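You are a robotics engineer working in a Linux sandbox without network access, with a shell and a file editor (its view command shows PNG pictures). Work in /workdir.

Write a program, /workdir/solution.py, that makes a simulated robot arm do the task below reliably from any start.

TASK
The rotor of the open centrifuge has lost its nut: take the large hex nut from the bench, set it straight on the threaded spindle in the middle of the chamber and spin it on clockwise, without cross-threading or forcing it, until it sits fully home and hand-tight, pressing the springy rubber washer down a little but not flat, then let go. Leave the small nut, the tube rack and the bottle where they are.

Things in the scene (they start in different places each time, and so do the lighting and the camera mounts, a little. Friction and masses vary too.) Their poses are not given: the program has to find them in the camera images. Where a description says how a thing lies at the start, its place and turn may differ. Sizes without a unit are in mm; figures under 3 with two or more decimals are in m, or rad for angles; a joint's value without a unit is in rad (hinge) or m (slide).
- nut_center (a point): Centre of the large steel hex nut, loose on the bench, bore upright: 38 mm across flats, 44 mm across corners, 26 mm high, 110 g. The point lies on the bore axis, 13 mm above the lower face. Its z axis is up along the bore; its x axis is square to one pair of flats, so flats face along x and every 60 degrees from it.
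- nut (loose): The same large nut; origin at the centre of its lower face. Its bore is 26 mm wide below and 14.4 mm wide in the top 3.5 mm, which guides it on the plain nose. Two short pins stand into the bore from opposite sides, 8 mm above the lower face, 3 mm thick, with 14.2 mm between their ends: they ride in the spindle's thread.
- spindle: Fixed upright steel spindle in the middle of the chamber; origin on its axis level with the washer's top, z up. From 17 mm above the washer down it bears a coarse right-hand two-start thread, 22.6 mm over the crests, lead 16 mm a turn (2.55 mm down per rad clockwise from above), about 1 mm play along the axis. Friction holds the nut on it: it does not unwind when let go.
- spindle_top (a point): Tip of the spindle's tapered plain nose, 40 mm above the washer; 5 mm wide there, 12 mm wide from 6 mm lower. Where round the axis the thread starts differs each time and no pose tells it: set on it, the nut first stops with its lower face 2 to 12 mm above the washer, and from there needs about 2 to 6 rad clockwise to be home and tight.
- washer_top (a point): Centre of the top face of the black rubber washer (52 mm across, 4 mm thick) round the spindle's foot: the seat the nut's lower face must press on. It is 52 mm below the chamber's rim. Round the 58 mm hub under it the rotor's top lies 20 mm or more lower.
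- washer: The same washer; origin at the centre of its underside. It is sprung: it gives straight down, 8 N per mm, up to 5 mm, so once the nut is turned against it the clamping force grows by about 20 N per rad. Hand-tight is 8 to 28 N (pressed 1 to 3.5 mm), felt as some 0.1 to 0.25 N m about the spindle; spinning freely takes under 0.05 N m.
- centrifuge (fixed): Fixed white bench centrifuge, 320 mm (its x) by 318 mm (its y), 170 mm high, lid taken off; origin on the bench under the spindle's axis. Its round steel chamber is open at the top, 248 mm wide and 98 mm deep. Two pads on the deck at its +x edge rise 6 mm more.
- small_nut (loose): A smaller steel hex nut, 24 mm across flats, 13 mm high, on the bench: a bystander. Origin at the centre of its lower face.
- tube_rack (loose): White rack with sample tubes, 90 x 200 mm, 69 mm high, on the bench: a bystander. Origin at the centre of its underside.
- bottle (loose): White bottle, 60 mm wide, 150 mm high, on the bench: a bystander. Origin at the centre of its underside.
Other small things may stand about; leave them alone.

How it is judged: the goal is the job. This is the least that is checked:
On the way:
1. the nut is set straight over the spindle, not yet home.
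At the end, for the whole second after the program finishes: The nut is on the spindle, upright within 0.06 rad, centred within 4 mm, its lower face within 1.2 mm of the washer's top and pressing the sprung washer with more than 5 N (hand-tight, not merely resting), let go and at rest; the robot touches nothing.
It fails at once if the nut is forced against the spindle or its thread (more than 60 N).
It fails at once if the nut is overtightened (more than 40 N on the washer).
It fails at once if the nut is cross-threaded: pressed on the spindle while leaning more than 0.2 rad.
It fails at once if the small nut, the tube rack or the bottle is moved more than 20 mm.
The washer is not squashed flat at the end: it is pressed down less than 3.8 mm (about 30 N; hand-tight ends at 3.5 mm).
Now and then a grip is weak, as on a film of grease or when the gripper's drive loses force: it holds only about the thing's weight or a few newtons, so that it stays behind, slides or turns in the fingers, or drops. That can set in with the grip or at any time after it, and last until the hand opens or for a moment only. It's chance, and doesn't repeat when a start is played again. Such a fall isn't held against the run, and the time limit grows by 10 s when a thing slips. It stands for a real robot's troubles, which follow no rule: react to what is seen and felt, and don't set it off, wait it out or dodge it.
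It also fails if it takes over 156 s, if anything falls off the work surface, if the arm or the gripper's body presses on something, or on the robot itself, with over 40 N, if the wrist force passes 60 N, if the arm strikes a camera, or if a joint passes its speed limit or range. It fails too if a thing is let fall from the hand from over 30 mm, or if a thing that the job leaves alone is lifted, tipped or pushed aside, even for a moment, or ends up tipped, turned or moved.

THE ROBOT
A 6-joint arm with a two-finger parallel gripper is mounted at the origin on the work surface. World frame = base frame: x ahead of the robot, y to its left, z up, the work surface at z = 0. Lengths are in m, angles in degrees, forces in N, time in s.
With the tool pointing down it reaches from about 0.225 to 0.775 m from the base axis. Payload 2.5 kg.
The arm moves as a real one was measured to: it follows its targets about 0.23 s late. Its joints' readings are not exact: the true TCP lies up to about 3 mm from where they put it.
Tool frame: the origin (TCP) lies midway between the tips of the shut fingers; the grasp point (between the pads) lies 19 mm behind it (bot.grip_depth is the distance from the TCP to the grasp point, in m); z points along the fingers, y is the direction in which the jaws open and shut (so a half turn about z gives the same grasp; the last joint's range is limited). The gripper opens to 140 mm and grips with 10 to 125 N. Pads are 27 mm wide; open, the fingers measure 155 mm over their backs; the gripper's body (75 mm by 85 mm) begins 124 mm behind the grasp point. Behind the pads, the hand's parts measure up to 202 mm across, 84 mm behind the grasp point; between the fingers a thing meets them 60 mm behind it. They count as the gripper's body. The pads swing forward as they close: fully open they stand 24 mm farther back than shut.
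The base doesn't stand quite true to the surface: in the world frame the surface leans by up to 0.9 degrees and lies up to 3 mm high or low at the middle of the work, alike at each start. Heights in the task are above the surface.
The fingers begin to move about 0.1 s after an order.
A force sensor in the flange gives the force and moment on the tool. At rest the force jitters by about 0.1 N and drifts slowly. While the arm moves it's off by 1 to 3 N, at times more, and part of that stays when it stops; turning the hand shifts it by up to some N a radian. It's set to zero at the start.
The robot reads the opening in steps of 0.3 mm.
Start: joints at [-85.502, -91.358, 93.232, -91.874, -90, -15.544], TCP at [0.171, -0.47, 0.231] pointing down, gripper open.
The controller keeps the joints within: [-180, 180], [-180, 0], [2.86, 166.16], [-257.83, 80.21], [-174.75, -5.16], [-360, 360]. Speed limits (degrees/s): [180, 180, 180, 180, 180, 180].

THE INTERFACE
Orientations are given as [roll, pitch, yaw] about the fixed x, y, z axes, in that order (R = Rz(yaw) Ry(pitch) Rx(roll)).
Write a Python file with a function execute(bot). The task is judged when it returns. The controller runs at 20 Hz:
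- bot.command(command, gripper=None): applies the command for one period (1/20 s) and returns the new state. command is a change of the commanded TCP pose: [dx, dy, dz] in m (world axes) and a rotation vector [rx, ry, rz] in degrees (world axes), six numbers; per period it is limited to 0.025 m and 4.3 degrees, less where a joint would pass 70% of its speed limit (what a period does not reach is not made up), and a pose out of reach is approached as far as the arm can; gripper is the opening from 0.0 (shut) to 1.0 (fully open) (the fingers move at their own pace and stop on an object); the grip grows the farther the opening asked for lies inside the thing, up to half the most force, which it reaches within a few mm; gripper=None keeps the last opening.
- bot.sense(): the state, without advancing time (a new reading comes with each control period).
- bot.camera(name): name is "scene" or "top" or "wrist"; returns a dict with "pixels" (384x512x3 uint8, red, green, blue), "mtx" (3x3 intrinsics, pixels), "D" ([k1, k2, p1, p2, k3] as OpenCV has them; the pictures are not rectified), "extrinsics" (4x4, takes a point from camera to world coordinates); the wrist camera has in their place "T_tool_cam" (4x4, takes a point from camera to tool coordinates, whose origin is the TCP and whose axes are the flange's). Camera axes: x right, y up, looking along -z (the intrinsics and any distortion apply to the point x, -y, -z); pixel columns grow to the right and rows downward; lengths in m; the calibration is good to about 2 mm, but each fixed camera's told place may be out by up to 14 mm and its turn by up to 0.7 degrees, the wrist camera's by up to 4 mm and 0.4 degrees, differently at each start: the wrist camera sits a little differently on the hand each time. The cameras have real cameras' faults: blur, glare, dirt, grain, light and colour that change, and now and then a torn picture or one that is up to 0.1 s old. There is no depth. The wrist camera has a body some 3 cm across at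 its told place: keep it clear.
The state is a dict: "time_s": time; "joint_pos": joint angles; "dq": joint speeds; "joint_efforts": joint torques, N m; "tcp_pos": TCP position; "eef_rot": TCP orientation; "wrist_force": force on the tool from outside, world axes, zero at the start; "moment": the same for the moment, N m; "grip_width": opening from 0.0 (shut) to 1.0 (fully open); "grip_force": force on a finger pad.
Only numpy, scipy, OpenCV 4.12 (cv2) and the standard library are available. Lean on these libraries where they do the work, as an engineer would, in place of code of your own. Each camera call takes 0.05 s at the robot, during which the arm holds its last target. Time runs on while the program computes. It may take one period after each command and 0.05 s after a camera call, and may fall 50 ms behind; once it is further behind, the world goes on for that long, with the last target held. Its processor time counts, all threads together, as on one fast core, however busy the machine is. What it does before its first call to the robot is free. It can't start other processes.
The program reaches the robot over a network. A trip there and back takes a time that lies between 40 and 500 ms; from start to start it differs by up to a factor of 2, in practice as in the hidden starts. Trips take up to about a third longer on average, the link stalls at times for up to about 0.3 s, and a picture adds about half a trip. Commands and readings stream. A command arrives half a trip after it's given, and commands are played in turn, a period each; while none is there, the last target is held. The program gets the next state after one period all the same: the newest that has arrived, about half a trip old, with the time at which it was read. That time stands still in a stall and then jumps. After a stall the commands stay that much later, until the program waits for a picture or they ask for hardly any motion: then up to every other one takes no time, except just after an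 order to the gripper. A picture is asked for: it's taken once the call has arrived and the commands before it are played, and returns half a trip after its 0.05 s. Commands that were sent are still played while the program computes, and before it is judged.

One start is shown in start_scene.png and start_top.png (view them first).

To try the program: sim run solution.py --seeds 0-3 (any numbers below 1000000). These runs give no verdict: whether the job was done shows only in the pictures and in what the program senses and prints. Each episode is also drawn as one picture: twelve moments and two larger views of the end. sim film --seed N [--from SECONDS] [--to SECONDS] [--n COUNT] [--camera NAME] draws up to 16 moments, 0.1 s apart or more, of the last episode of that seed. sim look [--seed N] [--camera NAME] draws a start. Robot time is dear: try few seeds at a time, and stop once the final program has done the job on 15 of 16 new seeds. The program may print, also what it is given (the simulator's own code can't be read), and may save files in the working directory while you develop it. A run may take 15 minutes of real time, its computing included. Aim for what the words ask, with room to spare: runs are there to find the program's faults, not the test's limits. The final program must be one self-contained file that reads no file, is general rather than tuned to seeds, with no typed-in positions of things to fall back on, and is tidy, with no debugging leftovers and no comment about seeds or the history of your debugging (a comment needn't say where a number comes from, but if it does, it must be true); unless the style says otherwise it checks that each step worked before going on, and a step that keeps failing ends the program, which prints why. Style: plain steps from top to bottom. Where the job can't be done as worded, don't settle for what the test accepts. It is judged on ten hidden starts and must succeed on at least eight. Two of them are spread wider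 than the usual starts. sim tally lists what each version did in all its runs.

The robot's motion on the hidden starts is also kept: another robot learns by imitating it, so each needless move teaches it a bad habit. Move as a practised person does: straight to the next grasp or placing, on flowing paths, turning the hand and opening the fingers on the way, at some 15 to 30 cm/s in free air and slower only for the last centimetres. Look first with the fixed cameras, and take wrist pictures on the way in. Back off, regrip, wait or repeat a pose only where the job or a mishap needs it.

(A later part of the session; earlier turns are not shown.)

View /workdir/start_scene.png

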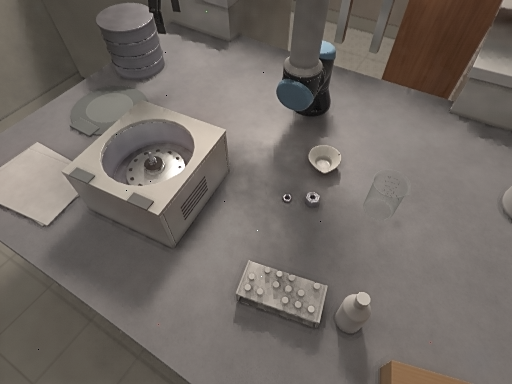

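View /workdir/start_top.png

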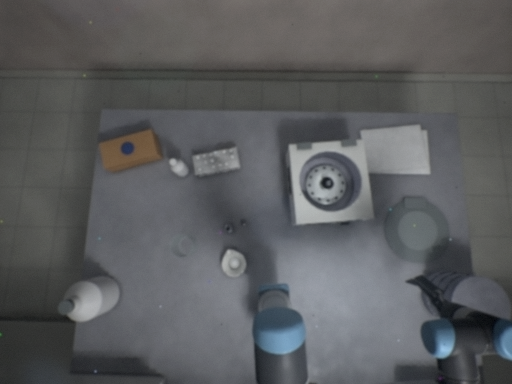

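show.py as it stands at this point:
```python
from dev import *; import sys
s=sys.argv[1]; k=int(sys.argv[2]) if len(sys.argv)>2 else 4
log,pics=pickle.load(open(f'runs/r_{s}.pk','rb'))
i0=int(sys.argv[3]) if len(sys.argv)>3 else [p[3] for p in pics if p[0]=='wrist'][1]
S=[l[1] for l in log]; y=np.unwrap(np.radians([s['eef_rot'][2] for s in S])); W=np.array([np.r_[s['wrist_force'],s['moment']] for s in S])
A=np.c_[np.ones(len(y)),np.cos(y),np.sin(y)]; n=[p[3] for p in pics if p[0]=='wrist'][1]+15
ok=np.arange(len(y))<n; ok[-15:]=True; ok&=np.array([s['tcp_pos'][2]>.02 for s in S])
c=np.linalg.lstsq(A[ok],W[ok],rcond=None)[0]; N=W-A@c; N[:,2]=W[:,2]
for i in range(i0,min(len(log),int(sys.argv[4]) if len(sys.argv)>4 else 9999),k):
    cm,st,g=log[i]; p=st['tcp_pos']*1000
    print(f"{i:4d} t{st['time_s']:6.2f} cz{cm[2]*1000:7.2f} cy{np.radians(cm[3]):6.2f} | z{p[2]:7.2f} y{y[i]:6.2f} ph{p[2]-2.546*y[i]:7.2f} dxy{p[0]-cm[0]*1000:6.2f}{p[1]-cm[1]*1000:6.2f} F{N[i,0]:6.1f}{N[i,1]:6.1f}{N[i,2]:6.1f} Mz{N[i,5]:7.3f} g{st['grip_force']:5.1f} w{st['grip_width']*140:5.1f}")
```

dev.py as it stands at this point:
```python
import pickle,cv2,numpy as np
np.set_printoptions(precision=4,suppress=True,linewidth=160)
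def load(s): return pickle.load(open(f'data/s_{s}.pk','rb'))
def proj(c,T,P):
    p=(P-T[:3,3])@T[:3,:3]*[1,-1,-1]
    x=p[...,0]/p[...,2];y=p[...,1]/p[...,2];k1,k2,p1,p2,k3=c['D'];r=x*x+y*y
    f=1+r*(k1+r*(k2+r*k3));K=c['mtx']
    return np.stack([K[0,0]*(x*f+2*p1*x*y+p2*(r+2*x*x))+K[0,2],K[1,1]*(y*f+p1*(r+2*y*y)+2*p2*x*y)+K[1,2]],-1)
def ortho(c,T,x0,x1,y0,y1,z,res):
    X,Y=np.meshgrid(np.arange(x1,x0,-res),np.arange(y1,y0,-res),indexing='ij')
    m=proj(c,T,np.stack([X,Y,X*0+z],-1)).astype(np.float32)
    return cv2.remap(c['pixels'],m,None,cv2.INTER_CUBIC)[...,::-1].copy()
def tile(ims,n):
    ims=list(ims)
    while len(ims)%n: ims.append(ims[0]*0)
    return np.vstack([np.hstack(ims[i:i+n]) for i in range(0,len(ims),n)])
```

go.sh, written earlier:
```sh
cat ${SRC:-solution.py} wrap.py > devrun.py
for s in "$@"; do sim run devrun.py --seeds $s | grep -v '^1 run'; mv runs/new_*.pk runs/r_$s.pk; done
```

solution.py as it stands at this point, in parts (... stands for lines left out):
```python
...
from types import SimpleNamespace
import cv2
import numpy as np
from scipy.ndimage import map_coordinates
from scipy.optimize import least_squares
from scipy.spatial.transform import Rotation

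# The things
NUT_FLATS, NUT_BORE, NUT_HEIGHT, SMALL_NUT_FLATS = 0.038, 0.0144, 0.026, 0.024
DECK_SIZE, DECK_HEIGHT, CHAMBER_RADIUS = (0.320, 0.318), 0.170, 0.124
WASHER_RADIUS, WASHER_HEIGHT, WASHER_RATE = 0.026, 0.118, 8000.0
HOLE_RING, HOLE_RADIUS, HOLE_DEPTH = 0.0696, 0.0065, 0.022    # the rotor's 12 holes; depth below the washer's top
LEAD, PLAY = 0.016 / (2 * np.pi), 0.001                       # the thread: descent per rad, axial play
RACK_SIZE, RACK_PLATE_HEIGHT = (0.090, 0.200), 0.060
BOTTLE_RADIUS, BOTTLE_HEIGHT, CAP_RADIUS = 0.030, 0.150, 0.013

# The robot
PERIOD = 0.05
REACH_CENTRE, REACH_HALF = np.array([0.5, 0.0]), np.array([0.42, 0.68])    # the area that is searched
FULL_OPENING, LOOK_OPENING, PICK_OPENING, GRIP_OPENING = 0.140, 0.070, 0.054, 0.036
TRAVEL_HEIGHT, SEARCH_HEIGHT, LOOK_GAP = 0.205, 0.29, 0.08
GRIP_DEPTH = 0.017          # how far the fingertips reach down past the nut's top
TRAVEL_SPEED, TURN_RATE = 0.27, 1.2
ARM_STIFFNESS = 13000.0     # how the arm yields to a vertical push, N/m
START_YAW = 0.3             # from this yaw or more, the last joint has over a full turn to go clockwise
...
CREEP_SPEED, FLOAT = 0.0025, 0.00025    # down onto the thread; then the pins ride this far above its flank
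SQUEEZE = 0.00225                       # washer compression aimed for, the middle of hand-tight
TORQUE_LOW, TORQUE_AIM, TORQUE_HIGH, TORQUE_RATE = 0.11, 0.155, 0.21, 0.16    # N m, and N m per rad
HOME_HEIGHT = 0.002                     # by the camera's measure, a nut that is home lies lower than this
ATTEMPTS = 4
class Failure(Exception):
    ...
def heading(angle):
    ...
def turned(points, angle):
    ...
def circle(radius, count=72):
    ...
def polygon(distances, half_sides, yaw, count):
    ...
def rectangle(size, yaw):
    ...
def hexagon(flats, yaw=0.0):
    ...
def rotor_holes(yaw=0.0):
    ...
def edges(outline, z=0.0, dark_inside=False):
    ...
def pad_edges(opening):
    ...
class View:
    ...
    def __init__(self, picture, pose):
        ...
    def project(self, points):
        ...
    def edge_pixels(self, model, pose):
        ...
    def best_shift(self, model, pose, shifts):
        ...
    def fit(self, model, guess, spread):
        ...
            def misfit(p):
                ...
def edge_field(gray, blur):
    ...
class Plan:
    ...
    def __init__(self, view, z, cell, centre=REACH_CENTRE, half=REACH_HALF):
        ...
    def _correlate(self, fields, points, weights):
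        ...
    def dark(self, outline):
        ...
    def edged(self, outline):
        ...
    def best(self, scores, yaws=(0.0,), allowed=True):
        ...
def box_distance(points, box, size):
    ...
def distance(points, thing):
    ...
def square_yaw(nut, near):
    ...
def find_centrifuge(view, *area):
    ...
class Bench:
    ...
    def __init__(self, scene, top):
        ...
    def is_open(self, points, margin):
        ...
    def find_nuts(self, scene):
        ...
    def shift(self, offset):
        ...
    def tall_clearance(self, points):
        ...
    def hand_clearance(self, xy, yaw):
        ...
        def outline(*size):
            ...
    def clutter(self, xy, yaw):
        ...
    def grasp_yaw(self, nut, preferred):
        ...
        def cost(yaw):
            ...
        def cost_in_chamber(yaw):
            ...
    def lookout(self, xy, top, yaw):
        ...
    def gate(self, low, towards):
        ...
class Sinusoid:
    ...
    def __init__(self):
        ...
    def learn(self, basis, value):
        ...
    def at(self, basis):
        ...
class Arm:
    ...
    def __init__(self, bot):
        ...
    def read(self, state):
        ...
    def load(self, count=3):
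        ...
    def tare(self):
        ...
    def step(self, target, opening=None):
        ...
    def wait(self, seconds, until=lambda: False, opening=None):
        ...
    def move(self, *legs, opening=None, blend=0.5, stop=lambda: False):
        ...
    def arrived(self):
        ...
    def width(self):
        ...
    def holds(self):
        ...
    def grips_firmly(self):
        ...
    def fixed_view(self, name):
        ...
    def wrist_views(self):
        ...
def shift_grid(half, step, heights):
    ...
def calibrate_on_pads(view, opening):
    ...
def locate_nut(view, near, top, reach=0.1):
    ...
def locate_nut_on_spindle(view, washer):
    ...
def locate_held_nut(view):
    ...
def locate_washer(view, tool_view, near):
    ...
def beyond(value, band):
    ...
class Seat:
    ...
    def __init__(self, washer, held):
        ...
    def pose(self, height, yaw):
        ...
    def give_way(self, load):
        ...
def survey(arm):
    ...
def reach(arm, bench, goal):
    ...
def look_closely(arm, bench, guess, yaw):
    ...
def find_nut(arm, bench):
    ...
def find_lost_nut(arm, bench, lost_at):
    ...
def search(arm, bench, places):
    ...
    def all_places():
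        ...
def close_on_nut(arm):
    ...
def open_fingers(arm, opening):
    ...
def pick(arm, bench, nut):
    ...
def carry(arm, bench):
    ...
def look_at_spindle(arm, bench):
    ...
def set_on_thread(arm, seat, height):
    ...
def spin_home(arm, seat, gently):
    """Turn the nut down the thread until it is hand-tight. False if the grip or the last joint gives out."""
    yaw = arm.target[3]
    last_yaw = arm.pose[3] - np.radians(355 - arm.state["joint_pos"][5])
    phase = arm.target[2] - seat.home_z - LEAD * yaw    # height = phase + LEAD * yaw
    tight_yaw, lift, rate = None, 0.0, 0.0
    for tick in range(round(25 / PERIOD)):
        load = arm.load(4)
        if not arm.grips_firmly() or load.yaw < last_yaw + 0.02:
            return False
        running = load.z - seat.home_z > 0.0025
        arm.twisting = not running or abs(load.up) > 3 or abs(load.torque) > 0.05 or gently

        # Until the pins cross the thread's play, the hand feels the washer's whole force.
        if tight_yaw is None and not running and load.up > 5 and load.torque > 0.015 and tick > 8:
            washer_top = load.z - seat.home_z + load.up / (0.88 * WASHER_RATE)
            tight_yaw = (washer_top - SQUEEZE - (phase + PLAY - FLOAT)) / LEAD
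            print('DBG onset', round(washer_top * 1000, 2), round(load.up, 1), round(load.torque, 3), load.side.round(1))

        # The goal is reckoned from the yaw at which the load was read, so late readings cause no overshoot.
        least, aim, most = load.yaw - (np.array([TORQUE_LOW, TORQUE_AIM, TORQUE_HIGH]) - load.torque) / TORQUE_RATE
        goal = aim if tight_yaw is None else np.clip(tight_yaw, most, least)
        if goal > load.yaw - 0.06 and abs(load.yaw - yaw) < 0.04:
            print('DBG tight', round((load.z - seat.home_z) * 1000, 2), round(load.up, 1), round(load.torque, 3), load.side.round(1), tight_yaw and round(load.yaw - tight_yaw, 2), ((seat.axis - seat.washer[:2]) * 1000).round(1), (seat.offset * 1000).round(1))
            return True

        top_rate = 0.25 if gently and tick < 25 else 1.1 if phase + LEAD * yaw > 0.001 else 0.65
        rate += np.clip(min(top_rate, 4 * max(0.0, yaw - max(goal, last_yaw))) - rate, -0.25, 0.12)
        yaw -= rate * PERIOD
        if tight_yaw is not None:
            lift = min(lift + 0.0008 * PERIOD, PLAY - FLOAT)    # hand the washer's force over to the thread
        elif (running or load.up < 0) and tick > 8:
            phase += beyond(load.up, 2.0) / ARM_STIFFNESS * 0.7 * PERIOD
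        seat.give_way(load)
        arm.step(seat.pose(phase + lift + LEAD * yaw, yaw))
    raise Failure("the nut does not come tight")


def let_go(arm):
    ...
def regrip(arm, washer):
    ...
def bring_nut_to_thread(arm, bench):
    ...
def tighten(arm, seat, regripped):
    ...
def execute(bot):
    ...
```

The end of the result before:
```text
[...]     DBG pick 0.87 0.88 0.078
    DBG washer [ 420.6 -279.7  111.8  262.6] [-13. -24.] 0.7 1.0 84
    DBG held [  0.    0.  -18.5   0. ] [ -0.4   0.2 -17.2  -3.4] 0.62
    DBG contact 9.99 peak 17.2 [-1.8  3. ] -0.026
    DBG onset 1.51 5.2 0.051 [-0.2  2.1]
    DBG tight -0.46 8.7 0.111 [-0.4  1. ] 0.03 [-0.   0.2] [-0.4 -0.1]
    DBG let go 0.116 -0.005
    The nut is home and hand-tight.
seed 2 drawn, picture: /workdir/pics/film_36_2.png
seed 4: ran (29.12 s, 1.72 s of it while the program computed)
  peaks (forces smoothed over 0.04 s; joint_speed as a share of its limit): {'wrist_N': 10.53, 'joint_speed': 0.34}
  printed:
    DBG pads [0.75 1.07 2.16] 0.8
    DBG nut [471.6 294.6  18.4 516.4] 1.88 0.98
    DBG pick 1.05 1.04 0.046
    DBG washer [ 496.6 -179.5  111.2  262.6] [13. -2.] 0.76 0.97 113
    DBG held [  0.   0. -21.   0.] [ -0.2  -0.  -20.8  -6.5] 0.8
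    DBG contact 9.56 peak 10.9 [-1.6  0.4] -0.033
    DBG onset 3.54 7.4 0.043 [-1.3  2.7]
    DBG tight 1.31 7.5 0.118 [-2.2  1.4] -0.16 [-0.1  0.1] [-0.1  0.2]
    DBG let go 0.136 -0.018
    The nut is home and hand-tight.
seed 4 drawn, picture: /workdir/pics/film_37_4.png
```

```bash
cd /workdir; python3 show.py 0 5 75 | cut -c1-130
```

```bash
cd /workdir; python3 -c "
from dev import *
o=[]
for s in (0,1,2,4):
  log,p=pickle.load(open(f'runs/r_{s}.pk','rb')); o+=[cv2.resize(p[3][1]['pixels'][160:280,150:300,::-1],None,fx=5,fy=5,interpolation=cv2.INTER_CUBIC)]
cv2.imwrite('a.png',tile(o,2))"
```

View /workdir/a.png

```text
  75 t  6.33 cz 123.81 cy  0.00 | z 205.30 y -0.08 ph 205.50 dxy-72.45-125.98 F  -0.7  -0.6   1.0 Mz  0.010 g  0.0 w 70.1
  80 t  6.55 cz 107.70 cy  0.00 | z 192.72 y -0.02 ph 192.78 dxy-58.06-100.81 F  -1.1  -0.7   0.1 Mz  0.002 g  0.0 w 70.1
  85 t  6.92 cz 106.00 cy  0.00 | z 151.86 y -0.00 ph 151.86 dxy-27.73-48.44 F  -1.0   0.1   0.6 Mz  0.019 g  0.0 w 70.1
  90 t  7.08 cz 106.00 cy  0.00 | z 132.20 y -0.00 ph 132.20 dxy-15.58-27.46 F   0.3   0.3   0.1 Mz  0.000 g  0.0 w 70.1
  95 t  8.38 cz 100.40 cy -0.01 | z 106.00 y -0.00 ph 106.00 dxy -4.14 -0.07 F   0.2   0.3  -0.0 Mz -0.012 g  0.0 w 70.1
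 100 t  8.62 cz  69.72 cy -0.04 | z 106.00 y -0.00 ph 106.00 dxy-18.90 -0.33 F   0.1  -0.1   0.1 Mz  0.001 g  0.0 w 70.1
 105 t  8.82 cz  31.54 cy -0.04 | z 105.66 y -0.00 ph 105.66 dxy-19.90 -0.37 F  -0.2   0.3  -0.2 Mz  0.003 g  0.0 w 54.0
 110 t  9.15 cz  11.66 cy -0.04 | z  89.58 y -0.02 ph  89.64 dxy -9.33 -0.07 F   0.4   0.2   0.9 Mz  0.007 g  0.0 w 54.0
 115 t  9.38 cz   6.65 cy -0.04 | z  60.05 y -0.04 ph  60.15 dxy -1.73  0.03 F   0.0  -0.1   0.4 Mz -0.003 g  0.0 w 54.0
 120 t  9.65 cz   6.65 cy -0.04 | z  25.95 y -0.04 ph  26.06 dxy -0.11  0.01 F   0.3  -0.8   0.1 Mz -0.006 g  0.0 w 54.0
 125 t  9.88 cz   6.65 cy -0.04 | z  11.30 y -0.04 ph  11.41 dxy -0.06 -0.01 F  -0.3  -0.3  -0.2 Mz  0.001 g  0.0 w 54.0
 130 t 10.15 cz   6.65 cy -0.04 | z   7.17 y -0.04 ph   7.28 dxy -0.02 -0.00 F   0.2   0.4   0.1 Mz -0.008 g  0.0 w 54.0
 135 t 10.33 cz   6.71 cy -0.04 | z   7.04 y -0.04 ph   7.15 dxy  0.16  0.07 F  -0.4  -0.2   3.4 Mz  0.009 g 23.7 w 36.8
 140 t 10.65 cz  15.36 cy -0.04 | z   7.03 y -0.04 ph   7.14 dxy  0.16  0.07 F  -0.8  -0.2   4.0 Mz  0.014 g 23.8 w 36.8
 145 t 10.90 cz  51.87 cy -0.04 | z   7.03 y -0.04 ph   7.14 dxy  0.22  0.45 F  -0.8  -0.2   4.1 Mz -0.004 g 23.8 w 36.8
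 150 t 11.16 cz  97.86 cy -0.04 | z   8.36 y -0.04 ph   8.46 dxy  1.68 11.77 F  -0.5   0.2  -2.0 Mz  0.001 g 23.6 w 36.8
 155 t 11.34 cz 137.10 cy -0.04 | z  18.88 y -0.04 ph  18.99 dxy  6.97 45.35 F  -0.4   0.4  -2.4 Mz  0.021 g 23.6 w 36.8
 160 t 11.63 cz 173.82 cy -0.04 | z  61.25 y -0.04 ph  61.36 dxy 13.45 83.41 F  -0.1  -0.2  -0.4 Mz -0.006 g 23.6 w 36.8
 165 t 11.90 cz 199.53 cy -0.02 | z 106.98 y -0.04 ph 107.08 dxy 18.29112.77 F   0.7   0.1  -1.5 Mz -0.015 g 23.6 w 36.8
 170 t 12.13 cz 204.97 cy  0.04 | z 143.29 y -0.04 ph 143.40 dxy 23.28143.32 F   0.1   0.2  -1.9 Mz  0.001 g 23.6 w 36.8
 175 t 12.37 cz 205.00 cy  0.10 | z 176.16 y -0.04 ph 176.26 dxy 27.95172.08 F   0.1   0.8  -1.7 Mz  0.007 g 23.6 w 36.8
 180 t 12.57 cz 205.00 cy  0.17 | z 194.99 y -0.02 ph 195.04 dxy 32.48200.34 F   0.1   2.2  -0.8 Mz  0.000 g 23.6 w 36.8
 185 t 12.91 cz 205.00 cy  0.24 | z 204.34 y  0.05 ph 204.20 dxy 29.92182.58 F   0.1   0.1  -1.6 Mz  0.000 g 23.6 w 36.8
 190 t 13.15 cz 205.00 cy  0.29 | z 204.88 y  0.11 ph 204.59 dxy 28.12171.56 F   0.9   0.1  -1.4 Mz  0.001 g 23.6 w 36.8
 195 t 13.40 cz 205.00 cy  0.30 | z 204.97 y  0.18 ph 204.51 dxy 20.01119.62 F   0.2   0.3  -1.4 Mz  0.005 g 23.6 w 36.8
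 200 t 13.65 cz 205.00 cy  0.30 | z 204.88 y  0.24 ph 204.26 dxy  9.83 56.27 F  -0.7  -0.4  -1.7 Mz -0.014 g 23.6 w 36.8
 205 t 14.76 cz 203.41 cy  0.30 | z 204.87 y  0.30 ph 204.10 dxy -0.62 -0.15 F   0.1  -0.2  -1.4 Mz -0.005 g 21.6 w 36.8
 210 t 14.97 cz 180.29 cy  0.30 | z 204.87 y  0.30 ph 204.10 dxy -8.49 -2.95 F  -0.1  -0.2  -1.2 Mz -0.011 g 21.6 w 36.8
 215 t 15.25 cz 161.23 cy  0.30 | z 204.70 y  0.30 ph 203.93 dxy-10.05 -3.48 F  -0.0  -0.0  -0.9 Mz -0.005 g 21.6 w 36.8
 220 t 15.53 cz 150.95 cy  0.30 | z 192.99 y  0.30 ph 192.22 dxy -5.81 -2.16 F  -0.2  -0.5  -1.2 Mz -0.004 g 21.6 w 36.8
 225 t 15.78 cz 143.61 cy  0.30 | z 172.15 y  0.30 ph 171.39 dxy -1.08 -0.40 F   0.1   0.2  -1.4 Mz  0.007 g 21.6 w 36.8
 230 t 16.04 cz 141.40 cy  0.30 | z 156.29 y  0.30 ph 155.52 dxy -0.17 -0.01 F   0.4  -0.7  -1.0 Mz -0.007 g 21.6 w 36.8
 235 t 16.24 cz 140.78 cy  0.30 | z 149.73 y  0.30 ph 148.97 dxy -0.08  0.02 F   0.1  -0.4  -0.8 Mz -0.002 g 21.6 w 36.8
 240 t 16.52 cz 140.15 cy  0.30 | z 143.36 y  0.30 ph 142.60 dxy -0.09  0.05 F   0.1   0.1  -1.1 Mz -0.015 g 21.6 w 36.8
 245 t 16.78 cz 139.53 cy  0.30 | z 141.21 y  0.30 ph 140.45 dxy -0.08  0.04 F  -0.1  -0.1  -1.3 Mz -0.002 g 21.6 w 36.8
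 250 t 17.04 cz 138.90 cy  0.30 | z 140.46 y  0.30 ph 139.70 dxy -0.07  0.04 F  -0.1  -0.5  -0.8 Mz -0.008 g 21.6 w 36.8
 255 t 17.26 cz 138.28 cy  0.30 | z 139.92 y  0.30 ph 139.15 dxy -0.06  0.04 F   0.1  -0.2  -0.7 Mz -0.011 g 21.6 w 36.8
 260 t 17.53 cz 137.65 cy  0.30 | z 139.43 y  0.30 ph 138.67 dxy  0.08  0.01 F   0.4  -0.4   0.5 Mz  0.008 g 21.8 w 36.8
 265 t 17.77 cz 139.79 cy  0.30 | z 139.11 y  0.30 ph 138.35 dxy  0.17 -0.04 F  -0.4  -0.2   2.9 Mz  0.031 g 21.9 w 36.8
 270 t 17.92 cz 139.79 cy  0.30 | z 138.90 y  0.30 ph 138.14 dxy  0.22 -0.09 F  -0.6   0.1   4.7 Mz  0.054 g 22.1 w 36.8
 275 t 18.19 cz 139.79 cy  0.30 | z 138.50 y  0.30 ph 137.74 dxy  0.27 -0.20 F  -1.7  -0.1   8.0 Mz  0.090 g 22.4 w 36.8
 280 t 18.50 cz 139.79 cy  0.34 | z 139.52 y  0.30 ph 138.76 dxy  0.05 -0.01 F   0.3  -0.5   0.3 Mz  0.004 g 21.7 w 36.8
 285 t 18.76 cz 139.79 cy  0.63 | z 139.71 y  0.30 ph 138.95 dxy -0.12  0.02 F   0.3  -0.1  -0.4 Mz  0.002 g 21.7 w 36.8
 290 t 19.01 cz 139.79 cy  0.80 | z 139.73 y  0.30 ph 138.97 dxy -0.20  0.02 F   0.1  -0.3  -0.7 Mz  0.005 g 21.6 w 36.8
 295 t 19.29 cz 139.16 cy  0.80 | z 139.66 y  0.43 ph 138.56 dxy -0.22  0.03 F  -0.6  -0.4  -1.5 Mz -0.004 g 21.6 w 36.8
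 300 t 19.50 cz 138.54 cy  0.80 | z 139.66 y  0.64 ph 138.03 dxy -0.13  0.03 F   0.1  -0.2  -1.2 Mz  0.018 g 21.6 w 36.8
 305 t 19.79 cz 137.91 cy  0.80 | z 139.45 y  0.78 ph 137.46 dxy -0.08  0.04 F  -0.2  -0.5  -1.1 Mz  0.001 g 21.6 w 36.8
 310 t 20.03 cz 137.29 cy  0.80 | z 138.91 y  0.80 ph 136.88 dxy -0.07  0.04 F   0.0  -0.4  -1.0 Mz -0.001 g 21.6 w 36.8
 315 t 20.22 cz 136.66 cy  0.80 | z 138.47 y  0.80 ph 136.43 dxy -0.07  0.04 F  -0.1  -0.4  -0.9 Mz  0.004 g 21.6 w 36.8
 320 t 20.54 cz 136.04 cy  0.80 | z 137.65 y  0.80 ph 135.61 dxy -0.07  0.04 F   0.3  -0.7  -0.9 Mz -0.002 g 21.6 w 36.8
 325 t 20.71 cz 135.41 cy  0.80 | z 137.24 y  0.80 ph 135.20 dxy -0.07  0.04 F   0.4  -0.3  -1.4 Mz -0.005 g 21.6 w 36.8
 330 t 21.02 cz 134.79 cy  0.80 | z 136.44 y  0.80 ph 134.41 dxy -0.08  0.03 F   0.0  -0.3  -1.0 Mz  0.000 g 21.6 w 36.8
 335 t 21.22 cz 134.16 cy  0.80 | z 135.97 y  0.80 ph 133.94 dxy -0.07  0.04 F   0.3  -0.6  -0.7 Mz  0.004 g 21.6 w 36.8
 340 t 21.51 cz 133.54 cy  0.80 | z 135.25 y  0.80 ph 133.22 dxy -0.07  0.05 F  -0.1  -0.0  -1.1 Mz -0.003 g 21.6 w 36.8
 345 t 21.77 cz 132.91 cy  0.80 | z 134.59 y  0.80 ph 132.55 dxy -0.08  0.04 F   0.2  -0.2  -1.1 Mz -0.014 g 21.6 w 36.8
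 350 t 21.98 cz 132.29 cy  0.80 | z 134.27 y  0.80 ph 132.23 dxy -0.00 -0.00 F  -0.5   0.1   2.1 Mz  0.001 g 21.8 w 36.8
 355 t 22.15 cz 134.80 cy  0.80 | z 134.10 y  0.80 ph 132.06 dxy  0.09 -0.05 F  -1.4   0.5   4.9 Mz -0.002 g 22.1 w 36.8
 360 t 22.52 cz 134.80 cy  0.80 | z 133.78 y  0.80 ph 131.74 dxy  0.32 -0.17 F  -2.7   1.1  12.0 Mz -0.032 g 22.7 w 36.8
 365 t 22.77 cz 134.80 cy  0.80 | z 134.03 y  0.80 ph 132.00 dxy  0.30 -0.17 F   0.2  -0.6   4.1 Mz -0.029 g 22.0 w 36.8
 370 t 23.02 cz 134.70 cy  0.76 | z 134.53 y  0.80 ph 132.49 dxy  0.00 -0.01 F   0.1  -0.4  -0.6 Mz -0.013 g 21.6 w 36.8
 375 t 23.25 cz 134.25 cy  0.58 | z 134.64 y  0.80 ph 132.60 dxy  0.01  0.05 F   0.1  -0.5  -1.0 Mz -0.007 g 21.6 w 36.8
 380 t 23.52 cz 133.55 cy  0.31 | z 134.65 y  0.80 ph 132.62 dxy  0.12  0.06 F  -0.1  -0.2  -1.0 Mz  0.004 g 21.6 w 36.8
 385 t 23.79 cz 132.85 cy  0.04 | z 134.45 y  0.71 ph 132.63 dxy  0.19  0.02 F   0.4  -0.0  -0.8 Mz -0.004 g 21.6 w 36.8
 390 t 24.00 cz 132.30 cy -0.18 | z 134.03 y  0.55 ph 132.63 dxy  0.20 -0.05 F  -0.3  -0.6  -1.0 Mz -0.002 g 21.6 w 36.8
 395 t 24.06 cz 131.88 cy -0.35 | z 133.88 y  0.49 ph 132.63 dxy  0.22 -0.09 F  -0.4  -0.1  -1.8 Mz  0.003 g 21.6 w 36.8
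 400 t 24.50 cz 131.50 cy -0.49 | z 132.74 y  0.04 ph 132.64 dxy  0.10 -0.09 F  -0.2  -0.3  -1.1 Mz -0.011 g 21.6 w 36.8
 405 t 24.75 cz 130.83 cy -0.76 | z 132.40 y -0.10 ph 132.66 dxy  0.11 -0.16 F  -0.6   0.1  -1.1 Mz  0.008 g 21.6 w 36.8
 410 t 25.04 cz 130.22 cy -1.00 | z 131.91 y -0.29 ph 132.66 dxy  0.07 -0.21 F  -0.0  -0.1  -1.2 Mz  0.003 g 21.6 w 36.8
 415 t 25.18 cz 129.78 cy -1.17 | z 131.73 y -0.37 ph 132.66 dxy  0.06 -0.25 F  -0.3  -0.1  -0.8 Mz -0.002 g 21.6 w 36.8
 420 t 25.50 cz 129.42 cy -1.31 | z 131.05 y -0.63 ph 132.67 dxy -0.01 -0.22 F   0.3   0.5  -0.9 Mz  0.000 g 21.6 w 36.8
 425 t 25.78 cz 128.82 cy -1.55 | z 130.34 y -0.91 ph 132.65 dxy -0.08 -0.21 F   0.1   0.9  -0.8 Mz  0.004 g 21.6 w 36.8
 430 t 26.03 cz 128.35 cy -1.73 | z 129.82 y -1.11 ph 132.65 dxy -0.11 -0.16 F   0.4   0.5  -0.5 Mz  0.004 g 21.6 w 36.8
 435 t 26.22 cz 127.81 cy -1.94 | z 129.61 y -1.22 ph 132.71 dxy -0.15 -0.13 F  -0.6   1.5  -0.3 Mz  0.025 g 21.7 w 36.8
 440 t 26.43 cz 127.56 cy -2.04 | z 129.34 y -1.37 ph 132.83 dxy -0.11 -0.06 F  -0.3   0.9   1.9 Mz  0.039 g 21.9 w 36.8
 445 t 26.76 cz 127.25 cy -2.17 | z 128.90 y -1.65 ph 133.10 dxy  0.01 -0.06 F  -1.0   1.1   4.3 Mz  0.050 g 22.1 w 36.8
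 450 t 26.92 cz 127.13 cy -2.30 | z 128.69 y -1.77 ph 133.21 dxy  0.04 -0.09 F  -1.0   2.0   5.6 Mz  0.043 g 22.2 w 36.8
 455 t 27.26 cz 127.21 cy -2.35 | z 128.30 y -1.99 ph 133.36 dxy  0.22 -0.03 F  -0.1   2.1   6.8 Mz  0.080 g 22.3 w 36.8
 460 t 27.53 cz 127.38 cy -2.36 | z 128.05 y -2.12 ph 133.46 dxy  0.37  0.03 F   0.5   2.4   7.7 Mz  0.103 g 22.3 w 36.8
 465 t 27.70 cz 127.51 cy -2.36 | z 127.89 y -2.22 ph 133.54 dxy  0.45  0.07 F   0.8   2.5   6.9 Mz  0.111 g 22.3 w 36.8
 470 t 28.04 cz 127.51 cy -2.37 | z 127.76 y -2.33 ph 133.68 dxy  0.48  0.10 F   1.8   2.0   5.7 Mz  0.133 g 22.1 w 36.8
 475 t 28.23 cz 127.51 cy -2.37 | z 127.78 y -2.35 ph 133.76 dxy  0.45  0.10 F   1.8   1.9   4.2 Mz  0.139 g 22.0 w 36.8
 480 t 28.42 cz 127.51 cy -2.37 | z 127.82 y -2.36 ph 133.83 dxy  0.45  0.12 F   2.2   1.7   3.4 Mz  0.120 g 21.9 w 36.8
 485 t 28.76 cz 127.51 cy -2.37 | z 127.85 y -2.36 ph 133.87 dxy  0.45  0.16 F   2.8   1.4   2.6 Mz  0.147 g 21.9 w 36.8
 490 t 29.04 cz 127.51 cy -2.37 | z 127.51 y -2.37 ph 133.53 dxy -0.00 -0.00 F   0.1   0.0   0.2 Mz -0.006 g  0.0 w 54.0
 495 t 29.28 cz 129.79 cy -2.37 | z 127.51 y -2.37 ph 133.53 dxy -0.01 -0.00 F   0.1  -0.2   0.1 Mz -0.008 g  0.0 w 54.0
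 500 t 29.53 cz 159.14 cy -2.37 | z 127.51 y -2.37 ph 133.53 dxy -0.01 -0.00 F   0.0   0.0   0.1 Mz -0.004 g  0.0 w 54.0
 505 t 29.72 cz 197.08 cy -2.37 | z 127.55 y -2.37 ph 133.58 dxy -0.01  0.00 F   0.1  -0.1   0.1 Mz -0.005 g  0.0 w 54.0
 510 t 29.98 cz 205.00 cy -2.37 | z 130.53 y -2.37 ph 136.56 dxy -0.10  0.05 F   0.7   0.3  -0.6 Mz -0.005 g  0.0 w 54.0
 515 t 30.15 cz 205.00 cy -2.37 | z 143.57 y -2.37 ph 149.59 dxy -0.02  0.00 F  -0.5  -0.2  -0.5 Mz  0.007 g  0.0 w 54.0
```

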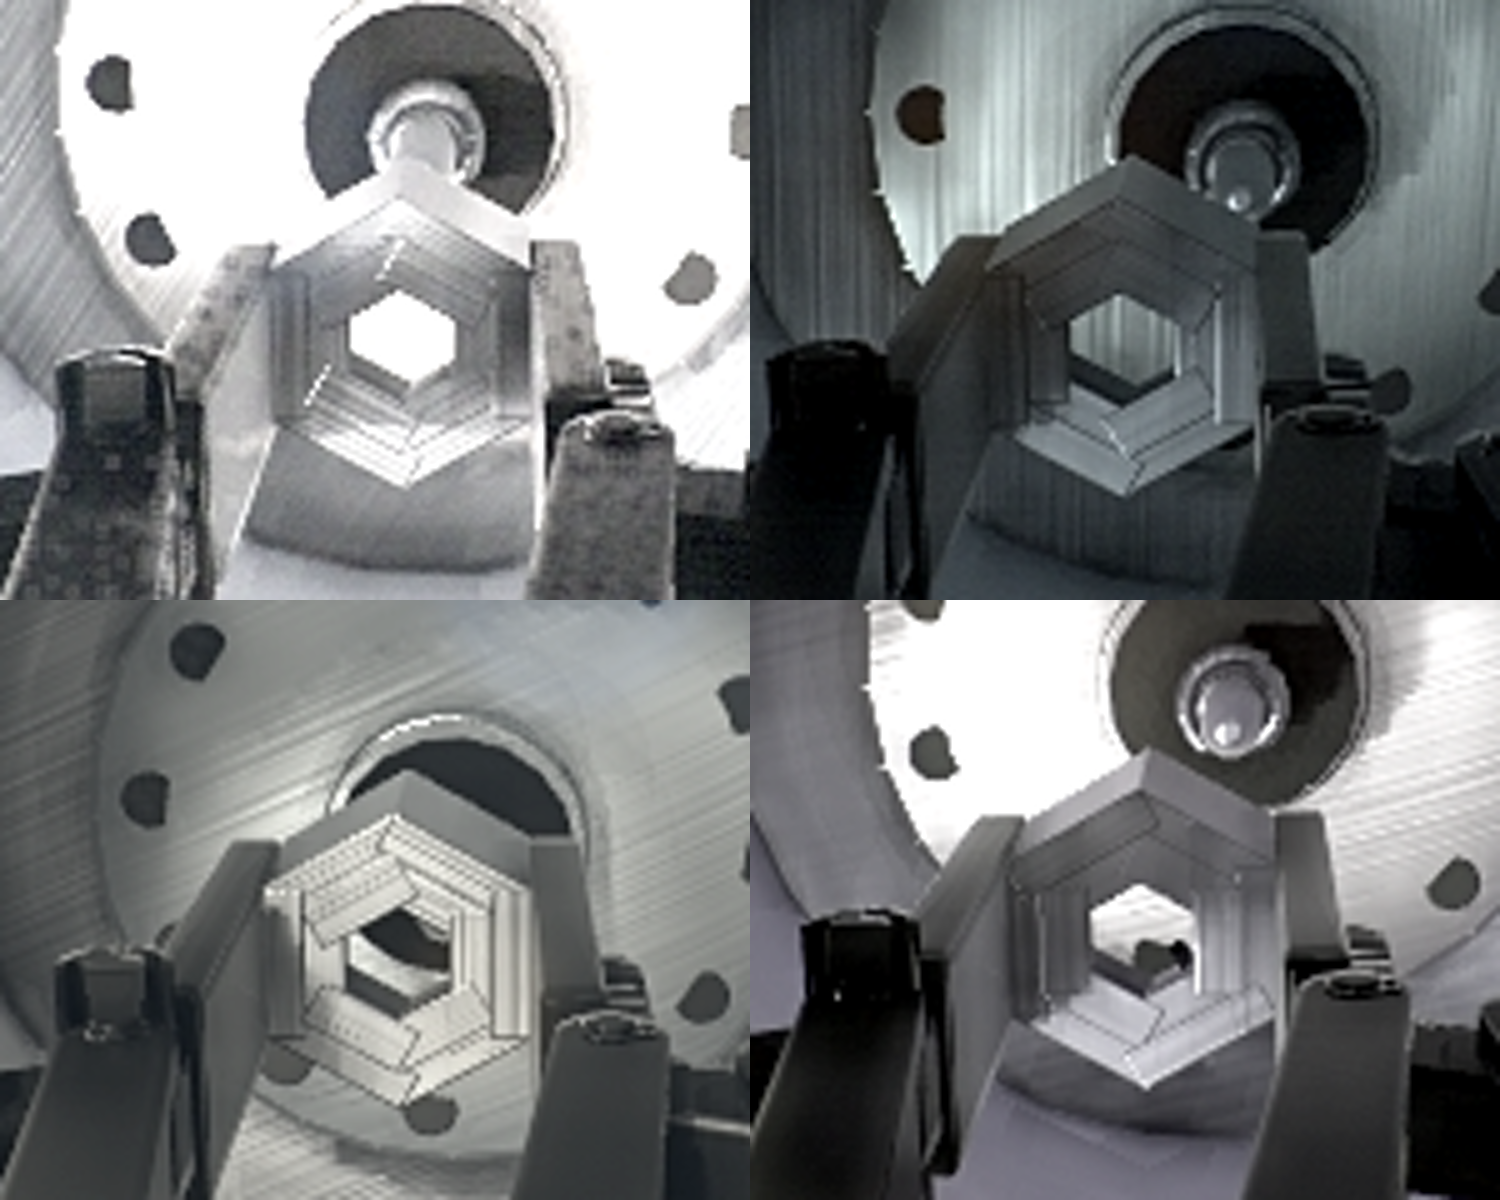

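```bash
cd /workdir; python3 - <<'E'
s=open('solution.py').read()
s=s.replace("0.0696, 0.0065, 0.022    #","0.069, 0.0065, 0.022     #")
s=s.replace("LEAD, PLAY = 0.016 / (2 * np.pi), 0.001                       # the thread: descent per rad, axial play","LEAD, PLAY = 0.016 / (2 * np.pi), 0.0014                      # descent per rad; axial play, as the hand feels it")
s=s.replace("tight_yaw, lift, rate = None, 0.0, 0.0","first_yaw, ran_free, tight_yaw, lift, rate = yaw, False, None, 0.0, 0.0")
s=s.replace("""        if tight_yaw is None and not running and load.up > 5 and load.torque > 0.015 and tick > 8:""","""        ran_free |= load.yaw < first_yaw - 0.15 and load.torque < 0.035 and load.up < 4
        if tight_yaw is None and ran_free and not running and load.up > 5 and load.torque > 0.015:""")
s=s.replace("elif (running or load.up < 0) and tick > 8:","elif (running or load.up < 0 or not ran_free) and tick > 8:")
s=s.replace("lift + 0.0008 * PERIOD","lift + 0.0011 * PERIOD")
open('solution.py','w').write(s)
E
bash go.sh 5 7 9 12 15 23 | grep -v drawn
```

```text
seed 5: ran (30.46 s, 1.73 s of it while the program computed)
  peaks (forces smoothed over 0.04 s; joint_speed as a share of its limit): {'wrist_N': 16.55, 'joint_speed': 0.34}
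  printed:
    DBG pads [2.87 1.95 2.16] 0.96
    DBG nut [406.7 260.1  20.4 768.5] 1.8 0.95
    DBG pick 0.35 0.24 0.092
    DBG washer [ 438.2 -102.1  114.9  379.2] [ 0. -0.] 0.7 0.93 103
    DBG held [  0.   0. -15.   0.] [  0.   -0.1 -15.3  -2.6] 0.72
    DBG contact 9.51 peak 16.6 [-4.5  3.2] -0.032
    DBG onset -0.53 5.3 0.026 [0.2 1.4]
    DBG tight -2.73 4.3 0.136 [-0.5  1.5] 0.03 [-0.  0.] [0.  0.1]
    DBG let go 0.149 -0.013
    The nut is home and hand-tight.
seed 7: ran (35.8 s, 1.74 s of it while the program computed)
  peaks (forces smoothed over 0.04 s; joint_speed as a share of its limit): {'wrist_N': 28.29, 'joint_speed': 0.34}
  printed:
    DBG pads [-0.73 -0.13 -0.59] 0.91
    DBG nut [473.4 393.8  20.6 729. ] 1.8 0.97
    DBG pick 1.22 1.25 0.059
    DBG washer [ 545.  -146.7  115.2  349.5] [ 3. -9.] 0.73 0.93 101
    DBG held [  0.   0. -18.   0.] [  0.1  -0.  -20.3   4.5] 0.52
    DBG contact 19.53 peak 27.9 [-6.8  3.9] 0.031
    DBG contact 14.41 peak 11.8 [-5.7 10. ] 0.013
    DBG onset 1.96 5.0 0.037 [1.2 5.3]
    DBG tight -0.24 2.0 0.12 [3.2 1.2] 0.03 [-1.6  3.6] [ 0.6 -0.2]
    DBG let go 0.122 -0.002
    The nut is home and hand-tight.
seed 9: ran (34.91 s, 1.74 s of it while the program computed)
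  peaks (forces smoothed over 0.04 s; joint_speed as a share of its limit): {'wrist_N': 26.42, 'joint_speed': 0.34}
  printed:
    DBG pads [ 0.27  2.79 -0.37] 1.0
    DBG nut [528.5 317.3  21.3 695.1] 1.9 0.99
    DBG pick 0.17 0.17 0.087
    DBG washer [ 459.6 -241.8  115.1  155. ] [ -6. -18.] 0.67 0.95 95
    DBG held [  0.   0. -20.   0.] [ -0.9  -0.4 -17.1   2. ] 0.65
    DBG contact 4.74 peak 23.9 [-6.7  8.2] -0.053
    DBG onset -2.3 5.0 0.086 [0.2 4. ]
    DBG tight -4.4 -0.3 0.214 [3.9 1.9] 0.1 [-0.4  1.6] [0.2 0. ]
    DBG let go 0.186 0.028
    The nut is home and hand-tight.
seed 12: ran (29.2 s, 1.87 s of it while the program computed)
  peaks (forces smoothed over 0.04 s; joint_speed as a share of its limit): {'wrist_N': 11.29, 'joint_speed': 0.34}
  printed:
    DBG pads [ 0.96  0.34 -1.99] 0.91
    DBG nut [597.1 257.8  23.3 613.6] 1.87 0.97
    DBG pick 0.17 0.09 0.037
    DBG washer [584.6 -98.1 116.8 318.3] [ -3. -10.] 0.72 0.92 98
    DBG held [  0.   0. -18.   0.] [  0.7   0.1 -19.9   0.5] 0.76
    DBG contact 9.54 peak 12.2 [-3.3  0.9] -0.04
    DBG onset 1.44 5.3 0.052 [-0.7  1.8]
    DBG tight -0.67 3.0 0.159 [0.8 1.1] 0.03 [-0.   0.1] [ 0.6 -0. ]
    DBG let go 0.168 -0.009
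    The nut is home and hand-tight.
seed 15: ran (29.52 s, 1.61 s of it while the program computed)
  peaks (forces smoothed over 0.04 s; joint_speed as a share of its limit): {'wrist_N': 13.15, 'joint_speed': 0.35}
  printed:
    DBG pads [-0.16 -3.1  -2.32] 0.78
    DBG nut [471.4 119.3  22.7 418.2] 1.96 0.99
    DBG pick 1.05 0.94 0.003
    DBG washer [ 487.3 -110.3  114.5  236. ] [-5. -8.] 0.58 0.93 98
    DBG held [  0.    0.  -14.5   0. ] [  1.3   0.2 -17.4  -4.1] 0.67
    DBG contact 7.42 peak 13.3 [-1.9  1.2] -0.021
    DBG onset 1.13 5.0 0.047 [-1.7  3.3]
    DBG tight -0.95 4.7 0.142 [-1.1  1.4] 0.03 [-0.1  0.3] [ 1.5 -0. ]
    DBG let go 0.15 -0.008
    The nut is home and hand-tight.
seed 23: ran (30.72 s, 1.71 s of it while the program computed)
  peaks (forces smoothed over 0.04 s; joint_speed as a share of its limit): {'wrist_N': 16.35, 'joint_speed': 0.34}
  printed:
    DBG pads [-1.3  1.4 -2.9] 0.99
    DBG nut [560.4 239.8  23.3 928. ] 1.82 0.99
    DBG pick 1.4 1.45 0.029
    DBG washer [609.7 -88.6 114.7 275.1] [2. 1.] 0.67 0.86 107
    DBG held [  0.    0.  -17.5   0. ] [  0.7   0.2 -18.9 -10.8] 0.77
    DBG contact 9.78 peak 15.7 [-3.9  3.6] -0.004
    DBG onset 3.46 7.0 0.054 [-4.4  4.6]
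    DBG tight 1.23 5.1 0.169 [-3.   1.8] 0.04 [-0.6  0.8] [ 1.1 -0.1]
    DBG let go 0.161 0.008
    The nut is home and hand-tight.
```

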